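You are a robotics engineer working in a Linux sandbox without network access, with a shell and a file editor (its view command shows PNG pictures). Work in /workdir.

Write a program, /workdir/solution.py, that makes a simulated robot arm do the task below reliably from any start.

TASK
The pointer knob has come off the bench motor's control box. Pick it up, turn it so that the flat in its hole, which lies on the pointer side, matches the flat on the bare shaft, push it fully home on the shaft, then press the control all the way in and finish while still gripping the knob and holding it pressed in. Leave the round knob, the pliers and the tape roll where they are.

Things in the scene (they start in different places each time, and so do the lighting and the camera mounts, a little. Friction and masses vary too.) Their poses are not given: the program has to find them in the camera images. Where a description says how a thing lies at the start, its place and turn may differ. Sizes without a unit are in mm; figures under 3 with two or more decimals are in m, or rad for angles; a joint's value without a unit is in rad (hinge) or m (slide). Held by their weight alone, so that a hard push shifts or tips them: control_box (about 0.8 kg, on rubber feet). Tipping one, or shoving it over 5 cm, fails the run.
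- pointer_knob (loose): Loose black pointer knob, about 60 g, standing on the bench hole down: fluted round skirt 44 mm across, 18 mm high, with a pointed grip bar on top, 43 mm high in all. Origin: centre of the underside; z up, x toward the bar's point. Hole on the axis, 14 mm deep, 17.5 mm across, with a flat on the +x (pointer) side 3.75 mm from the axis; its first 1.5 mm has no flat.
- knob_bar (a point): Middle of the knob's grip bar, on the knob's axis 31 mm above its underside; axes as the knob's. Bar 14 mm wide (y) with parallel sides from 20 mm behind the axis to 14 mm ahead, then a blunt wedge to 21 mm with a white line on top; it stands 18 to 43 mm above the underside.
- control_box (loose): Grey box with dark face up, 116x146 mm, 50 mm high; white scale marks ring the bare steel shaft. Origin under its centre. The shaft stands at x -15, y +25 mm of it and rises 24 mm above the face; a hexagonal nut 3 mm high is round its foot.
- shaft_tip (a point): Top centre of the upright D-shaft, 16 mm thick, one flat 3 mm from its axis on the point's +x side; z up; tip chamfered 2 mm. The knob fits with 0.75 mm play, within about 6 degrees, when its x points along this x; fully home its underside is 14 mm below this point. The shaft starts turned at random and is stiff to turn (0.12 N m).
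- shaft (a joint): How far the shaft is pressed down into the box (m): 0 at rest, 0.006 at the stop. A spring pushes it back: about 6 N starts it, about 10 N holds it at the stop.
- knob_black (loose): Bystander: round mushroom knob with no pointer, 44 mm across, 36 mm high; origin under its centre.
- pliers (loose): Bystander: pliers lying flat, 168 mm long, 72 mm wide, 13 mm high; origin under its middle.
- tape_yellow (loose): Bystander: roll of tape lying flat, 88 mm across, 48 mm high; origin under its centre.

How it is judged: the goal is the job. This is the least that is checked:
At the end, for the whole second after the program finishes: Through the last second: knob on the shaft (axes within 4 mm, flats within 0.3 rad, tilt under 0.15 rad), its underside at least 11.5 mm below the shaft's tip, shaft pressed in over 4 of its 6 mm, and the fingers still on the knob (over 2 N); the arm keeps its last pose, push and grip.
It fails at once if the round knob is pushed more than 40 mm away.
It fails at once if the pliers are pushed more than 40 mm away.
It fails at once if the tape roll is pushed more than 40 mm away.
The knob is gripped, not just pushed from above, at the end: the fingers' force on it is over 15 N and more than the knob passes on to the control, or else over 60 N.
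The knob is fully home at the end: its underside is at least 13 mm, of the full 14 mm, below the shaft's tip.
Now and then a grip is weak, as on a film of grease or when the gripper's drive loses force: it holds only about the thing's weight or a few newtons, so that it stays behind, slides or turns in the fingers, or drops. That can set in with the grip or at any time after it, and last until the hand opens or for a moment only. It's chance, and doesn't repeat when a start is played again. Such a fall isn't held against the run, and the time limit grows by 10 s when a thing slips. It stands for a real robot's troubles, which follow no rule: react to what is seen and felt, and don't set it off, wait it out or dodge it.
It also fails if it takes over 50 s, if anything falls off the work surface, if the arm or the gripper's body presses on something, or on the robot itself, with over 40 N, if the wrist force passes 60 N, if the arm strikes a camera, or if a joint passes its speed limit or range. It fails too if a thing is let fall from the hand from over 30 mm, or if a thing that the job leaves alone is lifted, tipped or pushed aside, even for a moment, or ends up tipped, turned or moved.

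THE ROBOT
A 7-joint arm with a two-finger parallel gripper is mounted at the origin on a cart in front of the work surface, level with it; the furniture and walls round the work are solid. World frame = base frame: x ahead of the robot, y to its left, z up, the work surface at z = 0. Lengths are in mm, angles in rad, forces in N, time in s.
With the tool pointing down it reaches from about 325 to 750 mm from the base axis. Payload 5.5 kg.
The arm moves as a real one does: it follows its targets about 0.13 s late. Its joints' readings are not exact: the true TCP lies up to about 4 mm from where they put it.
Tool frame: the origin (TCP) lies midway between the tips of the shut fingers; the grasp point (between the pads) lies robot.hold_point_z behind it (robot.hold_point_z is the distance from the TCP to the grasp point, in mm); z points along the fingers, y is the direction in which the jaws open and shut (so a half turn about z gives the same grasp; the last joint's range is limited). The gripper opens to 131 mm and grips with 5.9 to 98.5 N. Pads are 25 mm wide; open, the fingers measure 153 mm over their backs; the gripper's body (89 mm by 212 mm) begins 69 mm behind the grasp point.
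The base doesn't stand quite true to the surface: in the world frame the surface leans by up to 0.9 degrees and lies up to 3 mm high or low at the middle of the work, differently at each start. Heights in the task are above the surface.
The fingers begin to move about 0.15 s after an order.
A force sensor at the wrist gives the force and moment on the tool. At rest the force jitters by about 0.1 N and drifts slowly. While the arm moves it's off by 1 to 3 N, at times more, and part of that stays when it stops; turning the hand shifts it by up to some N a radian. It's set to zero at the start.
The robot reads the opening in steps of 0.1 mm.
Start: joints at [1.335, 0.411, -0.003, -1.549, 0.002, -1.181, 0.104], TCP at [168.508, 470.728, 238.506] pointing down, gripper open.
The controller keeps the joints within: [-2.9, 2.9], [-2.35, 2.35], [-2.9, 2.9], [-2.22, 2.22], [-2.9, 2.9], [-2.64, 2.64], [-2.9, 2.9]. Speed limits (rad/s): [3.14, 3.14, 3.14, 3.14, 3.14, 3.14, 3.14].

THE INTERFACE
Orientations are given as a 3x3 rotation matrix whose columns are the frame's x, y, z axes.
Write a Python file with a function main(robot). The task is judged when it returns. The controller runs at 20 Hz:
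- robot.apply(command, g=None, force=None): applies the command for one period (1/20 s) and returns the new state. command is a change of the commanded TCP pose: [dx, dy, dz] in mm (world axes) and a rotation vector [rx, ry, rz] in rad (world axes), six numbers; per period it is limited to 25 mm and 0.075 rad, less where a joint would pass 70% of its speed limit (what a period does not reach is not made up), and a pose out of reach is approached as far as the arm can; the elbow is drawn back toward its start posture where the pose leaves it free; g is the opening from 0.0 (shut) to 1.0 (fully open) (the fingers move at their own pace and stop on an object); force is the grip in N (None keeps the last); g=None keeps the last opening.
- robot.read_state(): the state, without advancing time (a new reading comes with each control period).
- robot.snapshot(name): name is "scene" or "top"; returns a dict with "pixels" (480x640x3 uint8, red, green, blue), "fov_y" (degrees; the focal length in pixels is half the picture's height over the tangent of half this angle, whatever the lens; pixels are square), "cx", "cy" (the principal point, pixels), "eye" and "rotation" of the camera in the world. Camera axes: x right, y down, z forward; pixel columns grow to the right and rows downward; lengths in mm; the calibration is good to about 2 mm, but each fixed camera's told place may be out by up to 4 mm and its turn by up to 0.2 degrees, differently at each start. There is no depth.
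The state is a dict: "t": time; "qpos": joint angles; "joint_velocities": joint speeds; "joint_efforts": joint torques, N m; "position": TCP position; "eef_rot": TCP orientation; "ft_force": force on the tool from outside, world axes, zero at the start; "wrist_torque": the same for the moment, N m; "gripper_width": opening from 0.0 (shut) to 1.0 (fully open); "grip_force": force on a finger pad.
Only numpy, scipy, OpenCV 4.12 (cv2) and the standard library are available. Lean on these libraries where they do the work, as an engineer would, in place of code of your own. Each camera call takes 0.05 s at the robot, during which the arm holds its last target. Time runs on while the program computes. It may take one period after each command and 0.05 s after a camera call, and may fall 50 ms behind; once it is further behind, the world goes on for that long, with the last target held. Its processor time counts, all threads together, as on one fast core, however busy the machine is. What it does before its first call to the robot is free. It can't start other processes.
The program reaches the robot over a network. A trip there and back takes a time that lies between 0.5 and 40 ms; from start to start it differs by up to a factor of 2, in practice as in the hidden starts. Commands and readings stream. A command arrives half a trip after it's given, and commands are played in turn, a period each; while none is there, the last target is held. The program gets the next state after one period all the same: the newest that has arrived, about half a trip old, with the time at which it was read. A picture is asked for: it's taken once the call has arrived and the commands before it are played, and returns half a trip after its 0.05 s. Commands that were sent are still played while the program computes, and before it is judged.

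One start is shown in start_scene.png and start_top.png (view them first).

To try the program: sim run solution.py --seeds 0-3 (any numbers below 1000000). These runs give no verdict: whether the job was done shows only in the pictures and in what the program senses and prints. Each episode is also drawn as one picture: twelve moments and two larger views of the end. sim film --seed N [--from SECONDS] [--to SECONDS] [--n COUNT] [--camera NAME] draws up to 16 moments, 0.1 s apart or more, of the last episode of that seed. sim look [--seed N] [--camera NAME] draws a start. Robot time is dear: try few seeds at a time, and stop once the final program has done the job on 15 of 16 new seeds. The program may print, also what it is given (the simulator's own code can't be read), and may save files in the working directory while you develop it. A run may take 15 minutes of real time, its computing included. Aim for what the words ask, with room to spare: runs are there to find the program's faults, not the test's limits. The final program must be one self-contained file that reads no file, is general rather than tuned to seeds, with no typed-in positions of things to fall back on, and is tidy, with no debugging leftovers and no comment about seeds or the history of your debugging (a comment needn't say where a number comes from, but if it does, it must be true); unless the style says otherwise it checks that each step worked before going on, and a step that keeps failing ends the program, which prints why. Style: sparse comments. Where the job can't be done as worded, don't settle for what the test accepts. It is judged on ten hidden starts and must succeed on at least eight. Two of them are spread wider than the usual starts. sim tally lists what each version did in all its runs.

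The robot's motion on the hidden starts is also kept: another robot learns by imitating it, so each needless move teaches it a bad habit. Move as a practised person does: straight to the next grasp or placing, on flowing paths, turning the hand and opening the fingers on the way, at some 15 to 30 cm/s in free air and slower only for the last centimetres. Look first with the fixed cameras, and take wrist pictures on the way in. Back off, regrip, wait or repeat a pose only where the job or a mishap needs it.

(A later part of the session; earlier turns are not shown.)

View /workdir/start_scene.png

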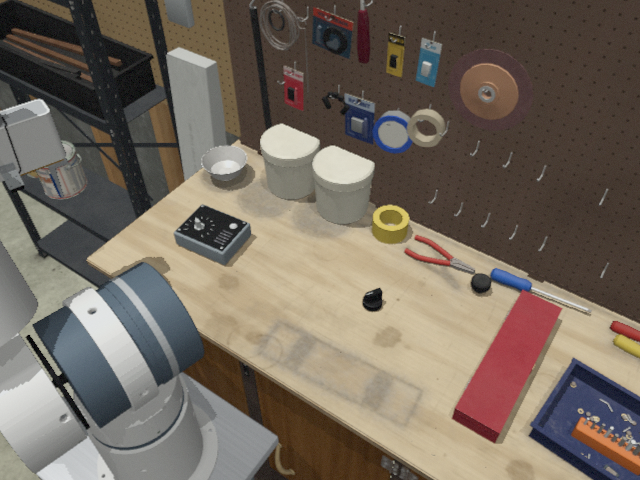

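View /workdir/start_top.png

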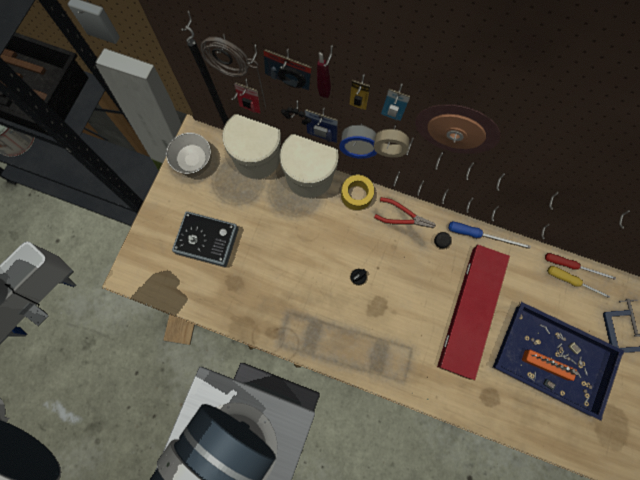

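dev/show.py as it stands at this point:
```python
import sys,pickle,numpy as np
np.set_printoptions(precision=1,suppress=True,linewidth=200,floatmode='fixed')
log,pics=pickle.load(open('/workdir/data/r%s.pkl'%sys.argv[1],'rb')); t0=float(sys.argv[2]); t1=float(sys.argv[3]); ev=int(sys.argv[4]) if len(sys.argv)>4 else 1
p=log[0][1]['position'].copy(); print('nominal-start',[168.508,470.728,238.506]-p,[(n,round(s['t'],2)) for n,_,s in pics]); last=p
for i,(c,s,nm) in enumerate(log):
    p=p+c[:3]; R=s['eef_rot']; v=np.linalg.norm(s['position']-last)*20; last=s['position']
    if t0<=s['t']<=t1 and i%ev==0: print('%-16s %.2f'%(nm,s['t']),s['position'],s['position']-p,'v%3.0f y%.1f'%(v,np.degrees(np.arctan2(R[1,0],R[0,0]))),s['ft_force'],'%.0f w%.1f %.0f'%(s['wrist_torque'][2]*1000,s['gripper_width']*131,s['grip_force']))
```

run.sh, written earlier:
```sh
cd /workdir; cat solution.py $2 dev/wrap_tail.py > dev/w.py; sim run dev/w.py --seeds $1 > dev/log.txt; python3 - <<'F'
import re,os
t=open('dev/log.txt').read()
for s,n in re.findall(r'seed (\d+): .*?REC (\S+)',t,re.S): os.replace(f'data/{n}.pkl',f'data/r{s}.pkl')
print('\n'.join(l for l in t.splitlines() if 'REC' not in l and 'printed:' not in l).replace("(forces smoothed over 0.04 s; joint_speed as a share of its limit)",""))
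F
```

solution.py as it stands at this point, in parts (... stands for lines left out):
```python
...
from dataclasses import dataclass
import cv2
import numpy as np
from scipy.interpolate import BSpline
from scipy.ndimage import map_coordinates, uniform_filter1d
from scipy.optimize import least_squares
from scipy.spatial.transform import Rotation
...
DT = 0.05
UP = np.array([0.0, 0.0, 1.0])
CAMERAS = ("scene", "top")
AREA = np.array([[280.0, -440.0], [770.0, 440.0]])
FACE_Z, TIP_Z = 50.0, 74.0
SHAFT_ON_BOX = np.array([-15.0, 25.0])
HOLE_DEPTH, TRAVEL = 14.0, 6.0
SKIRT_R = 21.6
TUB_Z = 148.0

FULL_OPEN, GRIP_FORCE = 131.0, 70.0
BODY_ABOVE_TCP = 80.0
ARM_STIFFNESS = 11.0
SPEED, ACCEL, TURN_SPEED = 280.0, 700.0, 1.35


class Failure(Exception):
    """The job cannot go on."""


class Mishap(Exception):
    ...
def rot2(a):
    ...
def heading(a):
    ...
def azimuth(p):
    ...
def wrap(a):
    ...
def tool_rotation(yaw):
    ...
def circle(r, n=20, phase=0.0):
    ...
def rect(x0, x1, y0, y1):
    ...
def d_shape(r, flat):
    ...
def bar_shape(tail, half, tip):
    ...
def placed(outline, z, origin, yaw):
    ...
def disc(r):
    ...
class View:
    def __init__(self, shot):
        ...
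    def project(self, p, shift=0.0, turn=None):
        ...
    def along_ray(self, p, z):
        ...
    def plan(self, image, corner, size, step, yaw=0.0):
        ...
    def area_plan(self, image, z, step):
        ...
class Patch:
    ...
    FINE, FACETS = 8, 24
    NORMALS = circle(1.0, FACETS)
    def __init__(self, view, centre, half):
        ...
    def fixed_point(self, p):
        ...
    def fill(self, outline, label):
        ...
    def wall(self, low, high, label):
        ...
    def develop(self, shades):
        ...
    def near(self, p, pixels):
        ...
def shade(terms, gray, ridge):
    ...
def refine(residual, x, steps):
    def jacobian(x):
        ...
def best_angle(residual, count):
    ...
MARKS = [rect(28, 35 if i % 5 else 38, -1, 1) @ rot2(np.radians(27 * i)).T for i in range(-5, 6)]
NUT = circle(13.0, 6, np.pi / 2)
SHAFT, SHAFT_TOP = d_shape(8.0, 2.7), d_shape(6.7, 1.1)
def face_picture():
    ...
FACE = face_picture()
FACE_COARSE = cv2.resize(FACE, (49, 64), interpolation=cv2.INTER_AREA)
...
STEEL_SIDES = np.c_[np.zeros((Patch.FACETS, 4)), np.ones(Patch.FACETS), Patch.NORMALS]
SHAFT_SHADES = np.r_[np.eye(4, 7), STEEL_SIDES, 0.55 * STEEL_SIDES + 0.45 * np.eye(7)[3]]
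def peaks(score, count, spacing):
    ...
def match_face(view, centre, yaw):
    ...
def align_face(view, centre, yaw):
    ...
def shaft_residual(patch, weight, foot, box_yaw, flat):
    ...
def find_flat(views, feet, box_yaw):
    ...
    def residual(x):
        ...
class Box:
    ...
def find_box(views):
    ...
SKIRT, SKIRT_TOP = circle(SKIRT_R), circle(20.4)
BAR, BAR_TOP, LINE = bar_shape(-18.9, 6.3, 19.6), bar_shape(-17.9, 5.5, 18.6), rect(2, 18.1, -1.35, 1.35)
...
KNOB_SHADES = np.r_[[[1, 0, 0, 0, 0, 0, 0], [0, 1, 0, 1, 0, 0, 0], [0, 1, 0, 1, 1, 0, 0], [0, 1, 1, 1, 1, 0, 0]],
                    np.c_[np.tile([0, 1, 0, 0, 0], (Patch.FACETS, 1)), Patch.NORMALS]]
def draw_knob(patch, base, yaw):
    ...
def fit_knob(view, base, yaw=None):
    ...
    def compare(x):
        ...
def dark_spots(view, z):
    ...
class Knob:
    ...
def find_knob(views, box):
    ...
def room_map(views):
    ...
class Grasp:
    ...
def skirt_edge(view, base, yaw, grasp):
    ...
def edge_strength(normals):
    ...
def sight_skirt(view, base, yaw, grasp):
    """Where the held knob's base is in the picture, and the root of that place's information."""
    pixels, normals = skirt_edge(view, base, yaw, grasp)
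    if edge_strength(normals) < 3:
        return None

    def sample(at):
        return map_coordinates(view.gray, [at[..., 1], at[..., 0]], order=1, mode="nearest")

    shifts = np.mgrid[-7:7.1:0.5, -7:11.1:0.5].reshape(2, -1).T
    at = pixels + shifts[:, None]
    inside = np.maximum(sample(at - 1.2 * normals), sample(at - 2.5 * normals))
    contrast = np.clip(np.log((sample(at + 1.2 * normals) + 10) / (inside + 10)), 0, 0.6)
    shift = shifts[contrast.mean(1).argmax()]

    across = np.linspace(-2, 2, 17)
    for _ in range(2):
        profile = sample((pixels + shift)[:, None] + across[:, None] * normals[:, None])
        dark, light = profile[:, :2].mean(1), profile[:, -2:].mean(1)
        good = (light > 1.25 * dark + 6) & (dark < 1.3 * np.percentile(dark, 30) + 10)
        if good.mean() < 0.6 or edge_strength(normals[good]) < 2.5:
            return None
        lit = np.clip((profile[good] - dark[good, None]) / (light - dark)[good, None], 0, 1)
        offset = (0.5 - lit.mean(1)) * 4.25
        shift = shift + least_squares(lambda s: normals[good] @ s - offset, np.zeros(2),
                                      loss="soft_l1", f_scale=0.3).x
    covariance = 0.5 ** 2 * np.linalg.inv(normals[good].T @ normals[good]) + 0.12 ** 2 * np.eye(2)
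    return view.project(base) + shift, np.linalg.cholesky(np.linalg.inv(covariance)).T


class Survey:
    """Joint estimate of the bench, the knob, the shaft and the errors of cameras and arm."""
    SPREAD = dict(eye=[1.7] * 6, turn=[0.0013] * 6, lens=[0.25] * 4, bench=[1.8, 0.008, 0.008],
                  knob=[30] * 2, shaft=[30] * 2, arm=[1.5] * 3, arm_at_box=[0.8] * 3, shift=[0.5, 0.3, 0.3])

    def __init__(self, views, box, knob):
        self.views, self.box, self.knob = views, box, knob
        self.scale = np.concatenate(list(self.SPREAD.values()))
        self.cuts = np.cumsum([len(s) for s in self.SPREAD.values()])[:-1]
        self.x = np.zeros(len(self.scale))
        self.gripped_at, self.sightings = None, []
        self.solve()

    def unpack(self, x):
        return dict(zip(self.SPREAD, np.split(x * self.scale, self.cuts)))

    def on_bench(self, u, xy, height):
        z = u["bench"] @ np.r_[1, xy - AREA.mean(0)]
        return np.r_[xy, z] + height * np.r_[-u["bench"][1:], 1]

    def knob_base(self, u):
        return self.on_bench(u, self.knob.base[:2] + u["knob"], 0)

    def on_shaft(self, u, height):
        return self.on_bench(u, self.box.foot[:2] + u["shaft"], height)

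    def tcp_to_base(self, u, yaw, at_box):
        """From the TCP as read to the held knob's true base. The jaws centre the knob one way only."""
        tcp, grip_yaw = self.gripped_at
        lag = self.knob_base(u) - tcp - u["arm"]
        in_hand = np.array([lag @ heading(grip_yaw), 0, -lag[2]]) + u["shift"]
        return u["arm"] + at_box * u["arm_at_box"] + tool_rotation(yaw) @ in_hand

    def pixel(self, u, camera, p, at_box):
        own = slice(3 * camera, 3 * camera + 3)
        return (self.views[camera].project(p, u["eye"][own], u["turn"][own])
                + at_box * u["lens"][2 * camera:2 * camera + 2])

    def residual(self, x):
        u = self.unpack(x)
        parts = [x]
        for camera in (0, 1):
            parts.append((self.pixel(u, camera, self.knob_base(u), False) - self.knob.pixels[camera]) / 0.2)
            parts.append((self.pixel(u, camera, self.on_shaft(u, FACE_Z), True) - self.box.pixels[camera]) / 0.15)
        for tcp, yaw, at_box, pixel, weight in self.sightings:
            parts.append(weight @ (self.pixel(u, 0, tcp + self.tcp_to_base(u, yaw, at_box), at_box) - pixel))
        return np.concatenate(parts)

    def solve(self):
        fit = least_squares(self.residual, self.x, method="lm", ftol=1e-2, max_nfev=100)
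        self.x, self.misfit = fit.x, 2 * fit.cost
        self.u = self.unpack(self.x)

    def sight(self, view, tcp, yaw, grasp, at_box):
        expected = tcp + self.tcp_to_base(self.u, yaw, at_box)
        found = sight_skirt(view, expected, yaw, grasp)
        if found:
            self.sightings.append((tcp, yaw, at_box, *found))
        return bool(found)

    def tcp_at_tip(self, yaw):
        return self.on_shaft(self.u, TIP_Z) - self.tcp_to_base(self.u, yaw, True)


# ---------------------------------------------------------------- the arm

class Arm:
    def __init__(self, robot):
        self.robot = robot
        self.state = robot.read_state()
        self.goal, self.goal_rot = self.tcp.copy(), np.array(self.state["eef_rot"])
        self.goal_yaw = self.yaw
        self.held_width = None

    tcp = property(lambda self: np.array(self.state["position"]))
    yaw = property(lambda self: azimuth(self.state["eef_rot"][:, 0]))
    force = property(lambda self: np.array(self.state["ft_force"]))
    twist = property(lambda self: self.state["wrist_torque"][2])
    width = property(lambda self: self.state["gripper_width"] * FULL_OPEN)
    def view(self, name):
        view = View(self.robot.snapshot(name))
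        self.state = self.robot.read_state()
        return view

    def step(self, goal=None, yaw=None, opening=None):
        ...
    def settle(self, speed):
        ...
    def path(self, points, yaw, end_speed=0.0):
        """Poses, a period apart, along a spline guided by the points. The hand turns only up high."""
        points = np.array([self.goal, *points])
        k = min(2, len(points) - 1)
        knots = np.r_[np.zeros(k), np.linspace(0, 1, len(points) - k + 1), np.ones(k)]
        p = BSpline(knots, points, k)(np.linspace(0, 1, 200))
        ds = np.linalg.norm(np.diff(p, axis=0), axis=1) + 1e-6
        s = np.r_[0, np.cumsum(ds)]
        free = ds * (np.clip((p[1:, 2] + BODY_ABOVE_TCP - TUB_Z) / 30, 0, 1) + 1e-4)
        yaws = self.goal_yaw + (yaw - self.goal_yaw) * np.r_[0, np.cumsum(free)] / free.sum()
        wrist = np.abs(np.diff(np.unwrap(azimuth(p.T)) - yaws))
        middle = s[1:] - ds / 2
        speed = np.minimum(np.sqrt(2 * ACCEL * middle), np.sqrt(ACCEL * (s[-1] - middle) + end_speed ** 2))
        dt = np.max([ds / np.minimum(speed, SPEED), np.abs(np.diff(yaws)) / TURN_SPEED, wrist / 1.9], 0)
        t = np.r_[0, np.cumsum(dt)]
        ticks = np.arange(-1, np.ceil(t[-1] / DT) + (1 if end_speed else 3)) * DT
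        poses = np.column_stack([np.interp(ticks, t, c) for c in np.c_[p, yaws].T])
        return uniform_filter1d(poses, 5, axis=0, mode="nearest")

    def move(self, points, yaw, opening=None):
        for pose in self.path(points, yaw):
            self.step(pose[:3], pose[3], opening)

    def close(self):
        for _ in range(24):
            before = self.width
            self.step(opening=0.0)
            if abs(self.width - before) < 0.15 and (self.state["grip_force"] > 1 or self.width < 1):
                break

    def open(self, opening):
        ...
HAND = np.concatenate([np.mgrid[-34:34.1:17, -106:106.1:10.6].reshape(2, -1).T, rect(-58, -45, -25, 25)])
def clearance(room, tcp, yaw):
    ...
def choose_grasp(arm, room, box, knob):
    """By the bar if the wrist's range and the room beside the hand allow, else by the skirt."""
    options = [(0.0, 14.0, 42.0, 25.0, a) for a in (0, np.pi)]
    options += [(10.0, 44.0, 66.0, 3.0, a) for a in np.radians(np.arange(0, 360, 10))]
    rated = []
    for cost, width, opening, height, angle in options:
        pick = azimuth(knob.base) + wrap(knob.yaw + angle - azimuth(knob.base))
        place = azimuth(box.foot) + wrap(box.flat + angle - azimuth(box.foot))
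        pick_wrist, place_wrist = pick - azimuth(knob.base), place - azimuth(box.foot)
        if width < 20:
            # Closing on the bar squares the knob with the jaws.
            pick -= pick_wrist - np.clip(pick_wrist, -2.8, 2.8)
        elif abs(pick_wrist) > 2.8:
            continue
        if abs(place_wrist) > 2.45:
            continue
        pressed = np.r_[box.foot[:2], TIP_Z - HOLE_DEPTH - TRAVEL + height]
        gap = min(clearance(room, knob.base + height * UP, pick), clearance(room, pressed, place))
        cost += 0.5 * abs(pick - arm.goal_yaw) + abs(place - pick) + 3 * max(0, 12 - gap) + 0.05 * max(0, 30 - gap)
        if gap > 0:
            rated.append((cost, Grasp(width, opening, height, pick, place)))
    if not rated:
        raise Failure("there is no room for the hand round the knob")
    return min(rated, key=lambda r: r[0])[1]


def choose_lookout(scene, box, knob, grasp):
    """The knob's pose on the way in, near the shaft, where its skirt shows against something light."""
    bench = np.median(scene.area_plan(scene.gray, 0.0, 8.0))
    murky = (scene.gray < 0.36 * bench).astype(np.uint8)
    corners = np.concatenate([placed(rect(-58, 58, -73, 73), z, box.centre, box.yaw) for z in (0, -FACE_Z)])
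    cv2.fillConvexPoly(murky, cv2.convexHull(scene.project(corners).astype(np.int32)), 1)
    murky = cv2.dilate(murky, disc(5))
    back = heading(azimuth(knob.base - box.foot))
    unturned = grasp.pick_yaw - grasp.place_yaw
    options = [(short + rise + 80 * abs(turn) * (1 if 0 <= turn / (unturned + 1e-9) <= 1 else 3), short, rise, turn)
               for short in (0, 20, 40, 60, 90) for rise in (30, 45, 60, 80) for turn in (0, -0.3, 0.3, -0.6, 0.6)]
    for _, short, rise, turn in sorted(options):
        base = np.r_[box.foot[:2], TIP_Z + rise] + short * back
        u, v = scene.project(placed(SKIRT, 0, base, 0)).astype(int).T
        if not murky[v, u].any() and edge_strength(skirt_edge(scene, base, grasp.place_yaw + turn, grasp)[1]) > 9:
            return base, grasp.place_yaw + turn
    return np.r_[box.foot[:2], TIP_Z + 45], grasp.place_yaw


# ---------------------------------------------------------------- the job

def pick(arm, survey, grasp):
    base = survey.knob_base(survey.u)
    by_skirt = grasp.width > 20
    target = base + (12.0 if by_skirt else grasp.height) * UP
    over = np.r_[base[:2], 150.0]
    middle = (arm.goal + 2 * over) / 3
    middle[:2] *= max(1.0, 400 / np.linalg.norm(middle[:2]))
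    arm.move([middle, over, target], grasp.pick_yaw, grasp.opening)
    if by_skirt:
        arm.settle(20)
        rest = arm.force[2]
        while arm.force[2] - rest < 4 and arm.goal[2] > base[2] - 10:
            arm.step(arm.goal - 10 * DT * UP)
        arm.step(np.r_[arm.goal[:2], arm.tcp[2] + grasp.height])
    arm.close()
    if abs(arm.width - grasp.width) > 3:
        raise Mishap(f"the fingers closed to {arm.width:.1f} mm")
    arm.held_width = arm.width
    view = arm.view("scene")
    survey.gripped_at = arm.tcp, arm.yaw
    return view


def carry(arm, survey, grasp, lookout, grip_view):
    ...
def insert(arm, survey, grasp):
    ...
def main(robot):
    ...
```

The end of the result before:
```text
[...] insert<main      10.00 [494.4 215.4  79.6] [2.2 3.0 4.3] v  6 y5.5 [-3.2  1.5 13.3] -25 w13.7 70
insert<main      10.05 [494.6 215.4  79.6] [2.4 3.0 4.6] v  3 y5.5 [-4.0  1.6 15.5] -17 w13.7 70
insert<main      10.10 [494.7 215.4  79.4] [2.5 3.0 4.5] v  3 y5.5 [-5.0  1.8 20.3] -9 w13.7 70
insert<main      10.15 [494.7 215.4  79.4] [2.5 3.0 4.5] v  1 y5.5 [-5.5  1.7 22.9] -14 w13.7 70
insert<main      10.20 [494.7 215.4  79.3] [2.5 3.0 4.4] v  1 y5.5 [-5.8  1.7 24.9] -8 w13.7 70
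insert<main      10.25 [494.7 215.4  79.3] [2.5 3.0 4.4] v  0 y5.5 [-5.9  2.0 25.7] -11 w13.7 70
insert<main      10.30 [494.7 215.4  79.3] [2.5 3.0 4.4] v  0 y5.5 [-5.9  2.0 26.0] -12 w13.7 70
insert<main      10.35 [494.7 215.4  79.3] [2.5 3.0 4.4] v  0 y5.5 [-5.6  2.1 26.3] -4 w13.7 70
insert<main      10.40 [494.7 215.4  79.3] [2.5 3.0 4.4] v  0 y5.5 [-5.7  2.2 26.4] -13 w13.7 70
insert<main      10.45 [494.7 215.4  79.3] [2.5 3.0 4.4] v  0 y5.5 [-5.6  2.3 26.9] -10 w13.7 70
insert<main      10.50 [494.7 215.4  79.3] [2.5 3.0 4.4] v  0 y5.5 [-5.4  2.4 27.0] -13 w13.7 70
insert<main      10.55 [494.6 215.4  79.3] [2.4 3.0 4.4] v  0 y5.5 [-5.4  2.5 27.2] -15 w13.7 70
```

```bash
cd /workdir; python3 - <<'E'
s=open('solution.py').read()
def rep(a,b):
    global s
    assert s.count(a)==1,(a,s.count(a)); s=s.replace(a,b)
rep("ARM_STIFFNESS = 11.0\n","START_TCP = np.array([168.508, 470.728, 238.506])\nWRIST_RANGE = 2.8\n")
rep("""        self.goal, self.goal_rot = self.tcp.copy(), np.array(self.state["eef_rot"])
""","""        # The controller's target begins at the nominal start, which the first reading misses by a little.
        self.goal = START_TCP if np.linalg.norm(START_TCP - self.tcp) < 8 else self.tcp
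        self.goal_rot = np.array(self.state["eef_rot"])
""")
rep("""    twist = property(lambda self: self.state["wrist_torque"][2])
""","""    load = property(lambda self: np.r_[self.force, self.state["wrist_torque"][2]])
    firm = property(lambda self: self.state["grip_force"] > GRIP_FORCE / 2)
""")
rep('''        view = View(self.robot.snapshot(name))
        self.state = self.robot.read_state()
        return view
''','''        """A picture, and the hand's place and yaw when it was taken."""
        before = self.tcp
        view = View(self.robot.snapshot(name))
        self.state = self.robot.read_state()
        return view, (before + self.tcp) / 2, self.yaw
''')
rep('''    def move(self, points, yaw, opening=None):
        for pose in self.path(points, yaw):
            self.step(pose[:3], pose[3], opening)
''','''    def move(self, points, yaw, opening=None, end_speed=0.0):
        limit = np.linalg.norm(self.force) + 12
        for pose in self.path(points, yaw, end_speed):
            self.step(pose[:3], pose[3], opening)
            if np.linalg.norm(self.force) > limit:
                self.step(self.tcp + 5 * UP)
                raise Mishap("the hand bumped into something")

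    def touch_down(self, lowest, speed):
        self.settle(20)
        rest = self.force[2]
        while self.force[2] - rest < 3.5 and self.tcp[2] > lowest:
            self.step(self.goal - speed * DT * UP)
        self.step(np.r_[self.goal[:2], self.tcp[2]])
''')
rep("""        ticks = np.arange(-1, np.ceil(t[-1] / DT) + (1 if end_speed else 3)) * DT
        poses = np.column_stack([np.interp(ticks, t, c) for c in np.c_[p, yaws].T])
""","""        ticks = np.arange(-1, np.ceil(t[-1] / DT) + 3) * DT
        poses = np.column_stack([np.interp(ticks, t, c) for c in np.c_[p, yaws].T])
        poses[:, 2] -= end_speed * np.clip(ticks - t[-1], 0, None)
""")
rep('''    def close(self):
        for _ in range(24):''','''    def close(self):
        for _ in range(30):''')
rep("np.clip(pick_wrist, -2.8, 2.8)","np.clip(pick_wrist, -WRIST_RANGE, WRIST_RANGE)")
rep("abs(pick_wrist) > 2.8","abs(pick_wrist) > WRIST_RANGE")
rep("abs(place_wrist) > 2.45","abs(place_wrist) > WRIST_RANGE - 0.35")
rep("(0.0, 14.0, 42.0, 25.0, a)","(0.0, 14.0, 42.0, 24.0, a)")
rep("for rise in (30, 45, 60, 80)","for rise in (30, 45, 60, 80, 100)")
# survey
rep("""arm_at_box=[0.8] * 3, shift=[0.5, 0.3, 0.3])""","""arm_at_box=[0.8] * 3,
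                  seat=[0.5, 0.3, 0.3], slip=[3, 0, 8])""")
rep("self.gripped_at, self.sightings = None, []","self.gripped_at, self.sightings, self.touch, self.slipped = None, [], None, False")
rep("""-lag[2]]) + u["shift"]""","""-lag[2]]) + u["seat"] + at_box * self.slipped * u["slip"]""")
rep("""        return np.concatenate(parts)

    def solve(self):""","""        if self.touch:
            tcp, yaw = self.touch
            parts.append([(self.tcp_at_tip(yaw, u)[2] - tcp[2] - 0.7) / 0.9])
        return np.concatenate(parts)

    def solve(self):""")
i=s.index("    def sight(self"); j=s.index("# ---------------------------------------------------------------- the arm")
s=s[:i]+'''    def update(self):
        """Solve again; what only a slip in the fingers can explain is put down to one."""
        before = self.misfit
        self.solve()
        if self.misfit > before + 20 and not self.slipped:
            self.slipped = True
            self.solve()

    def sight(self, view, tcp, yaw, grasp, at_box):
        found = sight_skirt(view, tcp + self.tcp_to_base(self.u, yaw, at_box), yaw, grasp)
        if found:
            self.sightings.append((tcp, yaw, at_box, *found))

    def tcp_at_tip(self, yaw, u=None):
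        u = u or self.u
        return self.on_shaft(u, TIP_Z) - self.tcp_to_base(u, yaw, True)


'''+s[j:]
s=s[:s.index("def pick(arm")]+'''def grip(arm, grasp):
    for _ in range(3):
        arm.close()
        on_skirt = grasp.width < 20 and 25 < arm.width < 46
        if abs(arm.width - grasp.width) < 2.5 and arm.firm:
            arm.held_width = arm.width
            return
        if arm.width < grasp.width - 2.5:
            break
        arm.open(arm.width + 10)
        if on_skirt:
            arm.move([arm.goal + 5 * UP], arm.goal_yaw)
    raise Mishap(f"no firm grip on the knob, the fingers being {arm.width:.0f} mm apart")


def pick(arm, survey, grasp):
    base = survey.knob_base(survey.u)
    by_skirt = grasp.width > 20
    target = base + (10.0 if by_skirt else grasp.height) * UP
    route = [target]
    if np.linalg.norm((arm.goal - base)[:2]) > 30:
        over = np.r_[base[:2], 150.0]
        middle = (arm.goal + 2 * over) / 3
        middle[:2] *= max(1.0, 400 / np.linalg.norm(middle[:2]))
        route = [middle, over, target]
    elif arm.goal[2] > target[2] + 20:
        route = [np.r_[base[:2], arm.goal[2] - 10], target]
    arm.move(route, grasp.pick_yaw, grasp.opening)
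    if by_skirt:
        arm.touch_down(base[2] - 10, 10.0)
        arm.step(arm.goal + grasp.height * UP)
    grip(arm, grasp)
    shot = arm.view("scene")
    survey.gripped_at = arm.tcp, arm.yaw
    return shot


def carry(arm, survey, grasp, lookout, shot_at_grip):
    base, yaw = lookout
    target = base + grasp.height * UP
    over = np.r_[arm.goal[:2], TIP_Z + 35 + grasp.height]
    arm.move([over, over + 0.45 * (target - over) + 10 * UP, target], yaw)
    survey.sight(*shot_at_grip, grasp, False)
    arm.settle(25)
    survey.sight(*arm.view("scene"), grasp, True)
    survey.update()


def search_pattern(t):
    """A widening spiral and a widening twist to and fro."""
    angle = np.sqrt(60 * t)
    twist = min(0.2 + 0.15 * t, 0.8) * np.sin(2 * np.pi * (np.sqrt(1 + 1.6 * t) - 1))
    return 0.42 * angle * heading(angle)[:2], twist


def insert(arm, survey, grasp):
    """Lower the knob over the shaft, feeling for the fit, until it is home. Returns the load in free air."""
    yaw = grasp.place_yaw
    tip = survey.tcp_at_tip(yaw)
    start = tip + (16 if survey.slipped else 9) * UP
    arm.move([np.r_[tip[:2], max(start[2] + 10, arm.goal[2] - 12)], start], yaw, end_speed=22.0)
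    recent = [arm.load]
    for _ in range(4):
        arm.step(arm.goal - 22 * DT * UP)
        recent.append(arm.load)
    rest = np.median(recent, 0)

    aim, give, z = tip[:2], np.zeros(2), arm.goal[2]
    centre, twist, searched, blocked_at, keyed, drag = aim, 0.0, 0.0, None, False, []
    deadline = arm.state["t"] + 12
    while arm.state["t"] < deadline:
        load, depth = arm.load - rest, tip[2] - arm.tcp[2]
        side = np.linalg.norm(load[:2])
        give = give + load[:2] * np.clip(side - 1.2, 0, 7) / (side + 1e-6) * DT
        if abs(load[3]) > 0.09 and not keyed:
            keyed, twist = True, wrap(arm.yaw - yaw) + 0.2 * np.sign(load[3])
        if load[2] < (3.0 if blocked_at is not None else 4.0):
            if depth > HOLE_DEPTH + 13:
                raise Mishap("the knob missed the shaft")
            if blocked_at is not None and side > 2:
                give = give + (arm.tcp - arm.goal)[:2]
            blocked_at = None
            drag.append(load[2])
            z -= 22 * DT
        else:
            if blocked_at is None:
                blocked_at = arm.tcp[2]
                # A knob that rests on the tip and slides in the fingers goes deep too, but drags.
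                slid_on = depth > HOLE_DEPTH - 3 and np.median(drag[-6:]) < 1.0
                if slid_on or depth > HOLE_DEPTH + 2.5:
                    return rest, blocked_at
                if survey.touch is None and depth < 6:
                    survey.touch = arm.tcp, arm.yaw
                    survey.update()
                    aim = survey.tcp_at_tip(yaw)[:2]
                z = blocked_at - 4
            if not arm.firm:
                arm.open(grasp.width + 6)
                grip(arm, grasp)
            if load[2] > 12:
                z += 3 * DT
            if keyed and abs(load[3]) < 0.04 and side < 3:
                return rest, blocked_at
            if not keyed:
                gap = np.linalg.norm(aim - centre)
                centre = centre + (aim - centre) * min(1, 8 * DT / (gap + 1e-6))
                searched += DT if gap < 0.5 else 0
                twist = search_pattern(searched)[1]
        wrist = np.clip(yaw + twist - azimuth(tip), -WRIST_RANGE, WRIST_RANGE)
        arm.step(np.r_[centre + search_pattern(searched)[0] + give, z], azimuth(tip) + wrist)
    raise Mishap("the knob would not go on the shaft")


def press(arm, grasp, rest, home):
    """Push the control to its stop, and see that the push and the grip hold."""
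    for _ in range(3):
        steady = 0
        while steady < 6 and home - arm.tcp[2] < TRAVEL + 16:
            push = arm.force[2] - rest[2]
            near_stop = home - arm.goal[2] > TRAVEL
            arm.step(arm.goal - (0 if push > 14 else 6 if near_stop else 15) * DT * UP)
            steady = steady + 1 if push > 14 else 0
        travel = home - arm.tcp[2]
        if arm.firm and steady and TRAVEL - 2.5 < travel < TRAVEL + 3:
            return
        print(f"The control gave {travel:.1f} mm under the grip; gripping anew.")
        arm.open(grasp.width + 8)
        home = min(home, arm.tcp[2] + TRAVEL + 6)
        arm.move([np.r_[arm.goal[:2], home + 1]], arm.goal_yaw)
        grip(arm, grasp)
        arm.touch_down(home - 16, 15.0)
        home = arm.tcp[2]
    raise Failure("the control will not stay pressed in")


def set_down(arm, survey, grasp):
    tcp, _ = survey.gripped_at
    high = TIP_Z + 45 + grasp.height
    arm.move([np.r_[arm.goal[:2], high + 20], np.r_[tcp[:2], high], tcp + 18 * UP], grasp.pick_yaw)
    arm.touch_down(tcp[2] - 8, 15.0)
    arm.open(grasp.opening)


def stand_aside(arm, grasp):
    """Take the arm out of the cameras' way."""
    aside = 450 * heading(min(azimuth(arm.goal) + 0.6, azimuth(START_TCP))) + 220 * UP
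    yaw = arm.goal_yaw + azimuth(aside) - azimuth(arm.goal)
    arm.move([np.r_[arm.goal[:2], 190], aside], yaw, grasp.opening)
    arm.settle(50)


def look(arm):
    views = [arm.view(name)[0] for name in CAMERAS]
    box = find_box(views)
    knob = find_knob(views, box)
    if knob is None:
        raise Failure("the pointer knob is not to be seen standing on the bench")
    return views, box, knob


def run(arm):
    views, box, knob = look(arm)
    room = room_map(views)
    grasp = choose_grasp(arm, room, box, knob)
    for _ in range(5):
        survey = Survey(views, box, knob)
        lookout = choose_lookout(views[0], box, knob, grasp)
        try:
            carry(arm, survey, grasp, lookout, pick(arm, survey, grasp))
            press(arm, grasp, *insert(arm, survey, grasp))
            return
        except Mishap as mishap:
            print(f"At {arm.state['t']:.1f} s {mishap}.")
        if arm.held_width and arm.width > arm.held_width - 5:
            try:
                set_down(arm, survey, grasp)
            except Mishap as mishap:
                print(f"While it was put back, {mishap}.")
        elif arm.held_width and np.linalg.norm(arm.tcp - survey.gripped_at[0]) < 45:
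            arm.open(grasp.opening)
            continue
        arm.held_width = None
        stand_aside(arm, grasp)
        views, box, knob = look(arm)
        grasp = choose_grasp(arm, room, box, knob)
    raise Failure("five tries have gone wrong")


def main(robot):
    try:
        run(Arm(robot))
        print("The knob is home and the control is held pressed in.")
    except (Failure, Mishap) as failure:
        print(f"Stopped: {failure}.")
'''
open('solution.py','w').write(s)
E
cat > dev/dbg.py <<'E'

INJ=None
_ins,_press=insert,press
def insert(arm,sv,g):
    tip=sv.tcp_at_tip(g.place_yaw)
    print('t %.1f'%arm.state['t'],'w',g.width,'sight',[s[2] for s in sv.sightings],'misfit %.1f'%sv.misfit,sv.slipped,tip,'flat %.0f'%np.degrees(wrap(sv.box.flat)))
    if INJ:
        d=np.r_[INJ[:2],0]; f=sv.tcp_at_tip; sv.tcp_at_tip=lambda y,u=None:f(y,u)+d; g.place_yaw+=np.radians(INJ[2])
    r=_ins(arm,sv,g)
    print('t %.1f'%arm.state['t'],'home at',np.r_[arm.tcp[:2],r[1]]-tip,'twist %.0f'%np.degrees(wrap(arm.yaw-g.place_yaw)),'touch',None if sv.touch is None else sv.touch[0]-tip)
    return r
def press(arm,g,rest,home):
    _press(arm,g,rest,home); print('t %.1f'%arm.state['t'],'travel %.1f'%(home-arm.tcp[2]),arm.load-rest)
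E
bash dev/run.sh 0-3 dev/dbg.py
```

```text
seed 0: ran (11.87 s, 0.35 s of it while the program computed)
  peaks : {'wrist_N': 19.85, 'joint_speed': 0.33}
    t 7.8 w 14.0 sight [False, True] misfit 13.5 False [546.81 197.96  96.87] flat 1
    t 9.9 home at [ -0.15  -0.09 -12.74] twist -0 touch None
    t 10.5 travel 5.7 [-4.73  0.24 19.49 -0.01]
    The knob is home and the control is held pressed in.
seed 1: ran (11.76 s, 0.38 s of it while the program computed)
  peaks : {'wrist_N': 41.23, 'joint_speed': 0.28}
    t 5.8 w 14.0 sight [False, True] misfit 15.7 False [ 461.47 -159.79   93.91] flat -12
    t 9.9 home at [ -0.87  -0.18 -11.34] twist -18 touch [1.54 0.11 2.54]
    t 10.4 travel 6.3 [-1.49  4.69 43.07  0.03]
    The knob is home and the control is held pressed in.
seed 2: ran (9.87 s, 0.29 s of it while the program computed)
  peaks : {'wrist_N': 27.91, 'joint_speed': 0.21}
    t 5.8 w 14.0 sight [False, True] misfit 13.1 False [ 548.93 -107.71   94.91] flat 22
    t 7.9 home at [ -0.35  -0.2  -13.76] twist -0 touch None
    t 8.6 travel 5.7 [-6.46  3.03 23.86 -0.01]
    The knob is home and the control is held pressed in.
seed 3: ran (11.22 s, 0.38 s of it while the program computed)
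  peaks : {'wrist_N': 19.56, 'joint_speed': 0.55}
    t 7.0 w 14.0 sight [False, True] misfit 4.9 False [ 500.08 -186.11   97.16] flat -22
    t 9.2 home at [ -0.07  -0.07 -14.56] twist -0 touch None
    t 9.9 travel 6.1 [-3.48  4.02 19.81 -0.01]
    The knob is home and the control is held pressed in.
seed 0 drawn, picture: /workdir/pics/film_23_0.png
seed 1 drawn, picture: /workdir/pics/film_23_1.png
seed 2 drawn, picture: /workdir/pics/film_23_2.png
seed 3 drawn, picture: /workdir/pics/film_23_3.png
4 run
```

```bash
cd /workdir; python3 dev/show.py 1 6.3 12
```

View /workdir/pics/film_23_1.png

```text
nominal-start [ 1.2 -0.4  0.3] [('scene', 0.07), ('top', 0.15), ('scene', 3.61), ('scene', 5.78)]
move<insert      6.33 [470.8 -92.9 125.2] [ 5.2 25.2  5.9] v167 y-11.5 [-1.7  0.6 -1.7] -14 w13.7 70
move<insert      6.38 [ 469.5 -101.7  123.7] [ 5.0 24.6  6.1] v181 y-11.6 [-2.0  0.9 -0.9] -2 w13.7 70
move<insert      6.43 [ 468.0 -110.8  122.0] [ 4.5 23.0  6.2] v187 y-11.7 [-0.1  1.3  0.1] -4 w13.7 70
move<insert      6.48 [ 466.2 -119.7  120.0] [ 3.5 20.6  6.1] v185 y-11.7 [-1.2 -0.5 -1.7] -3 w13.7 70
move<insert      6.53 [ 464.5 -127.9  118.0] [ 2.5 17.9  6.0] v173 y-11.8 [-1.1  0.2 -0.6] -4 w13.7 70
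move<insert      6.58 [ 462.9 -135.3  116.0] [ 1.5 15.2  5.9] v156 y-11.8 [-2.1 -0.1  0.1] -8 w13.7 70
move<insert      6.63 [ 461.6 -141.7  113.9] [ 0.6 12.3  5.7] v138 y-11.8 [-1.0 -0.7 -0.3] -4 w13.7 70
move<insert      6.68 [ 460.5 -147.1  111.8] [-0.2  9.4  5.6] v118 y-11.9 [-2.6 -1.5 -0.5] -7 w13.7 70
move<insert      6.73 [ 459.9 -151.3  109.7] [-0.6  6.8  5.1] v 95 y-11.8 [-1.8 -1.7  0.2] -0 w13.7 70
move<insert      6.78 [ 459.6 -154.4  107.7] [-0.8  4.6  4.6] v 75 y-11.8 [-2.3  0.2 -1.1] 4 w13.7 70
move<insert      6.83 [ 459.7 -156.6  105.9] [-0.6  2.7  4.2] v 57 y-11.7 [-1.6  0.4 -2.1] 1 w13.7 70
move<insert      6.88 [ 460.2 -158.0  104.3] [-0.1  1.4  3.6] v 43 y-11.7 [-1.0  0.2 -0.9] -3 w13.7 70
move<insert      6.93 [ 460.9 -158.8  103.0] [0.6 0.6 3.0] v 33 y-11.6 [-1.9  0.3 -0.8] 8 w13.7 70
insert<insert    6.98 [ 461.7 -159.2  102.1] [1.4 0.2 3.1] v 26 y-11.6 [-1.1  0.1 -0.7] -7 w13.7 70
insert<insert    7.03 [ 462.5 -159.3  101.4] [2.2 0.1 3.6] v 21 y-11.5 [-0.8  0.3 -0.6] -9 w13.7 70
insert<insert    7.08 [ 463.4 -159.5  100.9] [ 3.0 -0.1  4.1] v 21 y-11.5 [-1.2  0.2 -0.1] -2 w13.7 70
insert<insert    7.13 [ 464.2 -159.7  100.2] [ 3.9 -0.3  4.5] v 22 y-11.5 [-1.3  0.7  0.3] -14 w13.7 70
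insert<insert    7.18 [ 464.2 -159.7   99.2] [ 3.9 -0.3  4.6] v 21 y-11.4 [-1.6  0.3 -0.8] -10 w13.7 70
insert<insert    7.23 [ 463.5 -159.6   97.8] [ 3.2 -0.2  4.3] v 31 y-11.4 [-1.4 -0.3 -1.1] -9 w13.7 70
insert<insert    7.28 [ 463.0 -159.7   96.5] [ 2.7 -0.3  4.1] v 28 y-11.4 [-1.0 -0.1  3.7] -13 w13.7 70
insert<insert    7.33 [ 462.1 -159.9   95.4] [ 2.1 -0.3  3.2] v 29 y-11.4 [-4.1 -0.4  3.9] -5 w13.7 70
insert<insert    7.38 [ 461.3 -160.1   94.0] [ 1.8 -0.3  1.8] v 31 y-11.5 [-3.7 -1.1  0.3] -9 w13.7 70
insert<insert    7.43 [ 461.0 -159.9   92.9] [ 0.9 -0.2  1.8] v 24 y-11.5 [-2.7 -0.4 -0.3] -9 w13.7 70
insert<insert    7.48 [ 461.0 -160.0   92.5] [ 0.9 -0.3  2.5] v  8 y-11.5 [-3.0 -0.2 -0.0] -15 w13.7 70
insert<insert    7.53 [ 461.0 -160.1   92.1] [ 1.0 -0.4  3.2] v  9 y-11.5 [-3.6 -0.2  0.1] -5 w13.7 70
insert<insert    7.58 [ 461.1 -160.2   91.3] [ 1.0 -0.4  3.5] v 17 y-11.5 [-3.9 -0.1  0.5] -10 w13.7 70
insert<insert    7.63 [ 461.0 -160.2   90.2] [ 1.1 -0.4  3.5] v 21 y-11.6 [-3.9 -0.1  0.2] -10 w13.7 70
insert<insert    7.68 [ 461.0 -160.1   89.0] [ 1.1 -0.4  3.5] v 23 y-11.6 [-3.4 -1.0  0.6] -13 w13.7 70
insert<insert    7.73 [ 461.0 -160.1   87.9] [ 1.2 -0.3  3.4] v 23 y-11.6 [-3.6 -0.4  0.9] -12 w13.7 70
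insert<insert    7.78 [ 460.9 -160.1   86.8] [ 1.2 -0.3  3.4] v 22 y-11.6 [-3.5 -0.8  0.8] -8 w13.7 70
insert<insert    7.83 [ 460.9 -160.2   85.7] [ 1.2 -0.3  3.4] v 22 y-11.6 [-3.8  0.2  0.9] 2 w13.7 70
insert<insert    7.88 [ 460.9 -160.2   84.6] [ 1.3 -0.3  3.4] v 22 y-11.6 [-3.2  0.0  0.1] -5 w13.7 70
insert<insert    7.93 [ 460.9 -160.2   83.5] [ 1.3 -0.3  3.4] v 22 y-11.6 [-3.3 -0.4  0.6] -10 w13.7 70
insert<insert    7.98 [ 460.9 -160.2   82.6] [ 1.4 -0.3  3.6] v 18 y-11.6 [-3.8  0.5  5.7] -12 w13.7 70
insert<insert    8.03 [ 460.9 -160.2   81.7] [ 1.8 -0.2  3.4] v 18 y-11.6 [-4.3  1.3  6.0] -11 w13.7 70
insert<insert    8.08 [ 460.9 -160.2   80.6] [ 2.3 -0.7  2.3] v 22 y-11.6 [-4.1  1.3  6.8] -1 w13.7 70
insert<insert    8.13 [ 460.8 -160.2   79.7] [ 3.1 -0.7  1.4] v 18 y-11.4 [-3.1  1.5  7.2] -35 w13.7 70
insert<insert    8.18 [ 460.7 -160.3   78.8] [ 3.5 -0.3  0.5] v 18 y-9.9 [-2.1  1.2  8.1] -26 w13.7 70
insert<insert    8.23 [ 460.4 -160.2   77.0] [ 3.3  0.4 -1.3] v 35 y-7.9 [-0.1  1.0  7.6] -9 w13.7 70
insert<insert    8.28 [ 460.4 -160.5   76.7] [ 3.1  0.8 -1.6] v  8 y-5.6 [-1.4  2.6 18.3] -20 w13.7 70
insert<insert    8.33 [ 460.2 -160.7   76.7] [ 2.6  1.0 -1.8] v  6 y-3.3 [-0.7  2.0 20.5] -21 w13.7 70
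insert<insert    8.38 [ 460.1 -161.1   76.7] [ 1.9  0.9 -1.9] v  8 y-1.4 [-0.3  2.7 17.8] -14 w13.7 70
insert<insert    8.43 [ 460.1 -161.5   76.7] [ 1.2  0.6 -2.0] v  7 y0.2 [-0.4  3.5 17.0] -6 w13.7 70
insert<insert    8.48 [ 460.2 -161.7   76.7] [ 0.6  0.1 -2.2] v  5 y1.4 [-1.3  5.0 16.7] -20 w13.7 70
insert<insert    8.53 [ 460.3 -161.8   76.7] [ 0.2 -0.3 -2.4] v  4 y2.0 [-3.6  5.4 20.4] -18 w13.7 70
insert<insert    8.58 [ 460.4 -161.8   76.7] [-0.1 -1.0 -2.5] v  1 y2.1 [-3.8  5.4 21.2] -30 w13.7 70
insert<insert    8.63 [ 460.3 -161.7   76.7] [-0.4 -1.6 -2.7] v  2 y1.9 [-3.2  4.4 19.2] -4 w13.7 70
insert<insert    8.68 [ 460.4 -161.6   76.8] [-0.5 -2.3 -2.7] v  4 y1.1 [-3.6  1.5 11.9] 21 w13.7 70
insert<insert    8.73 [ 460.7 -161.1   77.4] [-0.2 -2.4 -2.3] v 15 y-0.3 [-3.4 -0.8  7.4] 19 w13.7 70
insert<insert    8.78 [ 460.9 -160.8   78.2] [ 0.2 -2.7 -1.4] v 19 y-2.2 [-4.3 -1.0  7.9] 25 w13.7 70
insert<insert    8.83 [ 460.9 -160.5   78.5] [ 0.5 -3.0 -1.1] v  7 y-4.5 [-4.3 -2.4  8.0] 12 w13.7 70
insert<insert    8.88 [ 460.9 -160.1   78.6] [ 1.0 -3.1 -1.0] v  9 y-7.1 [-4.8 -2.8  7.4] 6 w13.7 70
insert<insert    8.93 [ 460.9 -159.8   78.7] [ 1.6 -3.1 -0.9] v  6 y-9.9 [-5.3 -3.2  6.4] 10 w13.7 70
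insert<insert    8.98 [ 460.8 -159.6   78.8] [ 2.2 -3.1 -0.9] v  4 y-12.8 [-3.9 -4.2  7.3] 10 w13.7 70
insert<insert    9.03 [ 460.6 -159.2   78.8] [ 2.7 -2.7 -0.9] v  8 y-15.8 [-3.2 -4.4  6.8] 2 w13.7 70
insert<insert    9.08 [ 460.5 -159.1   78.9] [ 3.3 -2.4 -0.8] v  4 y-18.7 [-1.8 -5.1  7.1] -3 w13.7 70
insert<insert    9.13 [ 460.5 -159.1   79.0] [ 4.0 -2.2 -0.7] v  3 y-21.5 [-1.3 -4.6  7.9] 33 w13.7 70
insert<insert    9.18 [ 460.6 -159.2   79.1] [ 4.7 -2.0 -0.5] v  4 y-24.1 [ 0.6 -4.7  7.6] 48 w13.7 70
insert<insert    9.23 [ 460.6 -159.4   79.3] [ 5.2 -1.7 -0.4] v  5 y-26.5 [ 2.1 -4.8  7.7] 67 w13.7 70
insert<insert    9.28 [ 460.6 -159.6   79.4] [ 5.5 -1.3 -0.3] v  4 y-28.6 [ 2.9 -4.0  7.3] 103 w13.7 70
insert<insert    9.33 [ 460.5 -159.6   79.4] [ 5.3 -1.3 -0.3] v  2 y-30.4 [ 3.2 -3.4  7.3] 108 w13.7 70
insert<insert    9.38 [ 460.4 -159.7   79.3] [ 5.1 -1.2 -0.3] v  2 y-31.1 [ 3.8 -2.9  6.9] 108 w13.7 70
insert<insert    9.43 [ 460.4 -159.8   79.4] [ 4.9 -1.1 -0.3] v  2 y-30.8 [ 4.1 -1.1  7.5] 70 w13.7 70
insert<insert    9.48 [ 460.4 -159.9   79.0] [ 4.7 -1.2 -0.7] v  8 y-30.3 [3.7 0.8 7.3] 41 w13.7 70
insert<insert    9.53 [ 460.5 -159.9   78.4] [ 4.6 -1.2 -1.2] v 11 y-29.9 [2.7 0.1 7.4] 36 w13.7 70
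insert<insert    9.58 [ 460.5 -159.9   78.2] [ 4.4 -1.2 -1.5] v  5 y-29.7 [2.8 0.5 8.4] 33 w13.7 70
insert<insert    9.63 [ 460.5 -159.9   77.9] [ 4.3 -1.2 -1.7] v  6 y-29.6 [3.0 0.1 8.2] 38 w13.7 70
insert<insert    9.68 [ 460.5 -160.0   77.7] [ 4.1 -1.2 -2.0] v  5 y-29.5 [ 3.2 -0.0  8.4] 29 w13.7 70
insert<insert    9.73 [ 460.5 -160.0   77.5] [ 4.0 -1.2 -2.1] v  3 y-29.4 [3.0 0.1 8.8] 31 w13.7 70
insert<insert    9.78 [ 460.5 -160.0   77.4] [ 3.9 -1.2 -2.2] v  3 y-29.3 [ 2.7 -0.2  8.7] 27 w13.7 70
insert<insert    9.83 [ 460.6 -160.0   77.5] [ 3.8 -1.2 -2.2] v  2 y-29.3 [2.1 0.0 8.8] 20 w13.7 70
insert<insert    9.88 [ 460.6 -160.0   77.4] [ 3.7 -1.2 -2.2] v  1 y-29.3 [ 1.7 -0.1  8.7] 29 w13.7 70
press<press      9.93 [ 460.6 -160.0   77.4] [ 3.7 -1.2 -1.5] v  1 y-29.3 [1.6 0.3 8.6] 21 w13.7 70
press<press      9.98 [ 460.6 -160.0   77.4] [ 3.7 -1.2 -0.8] v  1 y-29.3 [1.3 0.2 8.7] 17 w13.7 70
press<press      10.03 [ 460.6 -160.0   77.2] [ 3.7 -1.2 -0.2] v  4 y-29.3 [ 2.1 -0.4  8.9] 18 w13.7 70
press<press      10.08 [ 460.6 -159.9   76.9] [ 3.6 -1.2  0.2] v  6 y-29.3 [ 2.9 -0.5 11.4] 20 w13.7 70
press<press      10.13 [ 460.6 -160.0   76.8] [ 3.7 -1.3  0.9] v  2 y-29.3 [ 1.1  0.6 15.9] 24 w13.7 70
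press<press      10.18 [ 460.7 -160.1   76.7] [ 3.7 -1.3  0.7] v  3 y-29.3 [-0.1  1.9 23.5] 29 w13.7 70
press<press      10.23 [ 460.7 -160.1   76.5] [ 3.8 -1.4  0.6] v  3 y-29.3 [-1.1  2.7 28.4] 30 w13.7 70
press<press      10.28 [ 460.7 -160.2   76.4] [ 3.8 -1.4  0.5] v  2 y-29.3 [-1.5  3.3 32.9] 24 w13.7 70
press<press      10.33 [ 460.7 -160.2   76.4] [ 3.8 -1.5  0.5] v  2 y-29.3 [-2.1  4.1 36.1] 27 w13.7 70
press<press      10.38 [ 460.8 -160.3   76.3] [ 3.8 -1.5  0.4] v  2 y-29.3 [-2.4  4.5 39.6] 24 w13.7 70
press<press      10.43 [ 460.8 -160.3   76.2] [ 3.8 -1.5  0.3] v  1 y-29.3 [-2.7  5.0 42.4] 22 w13.7 70
```

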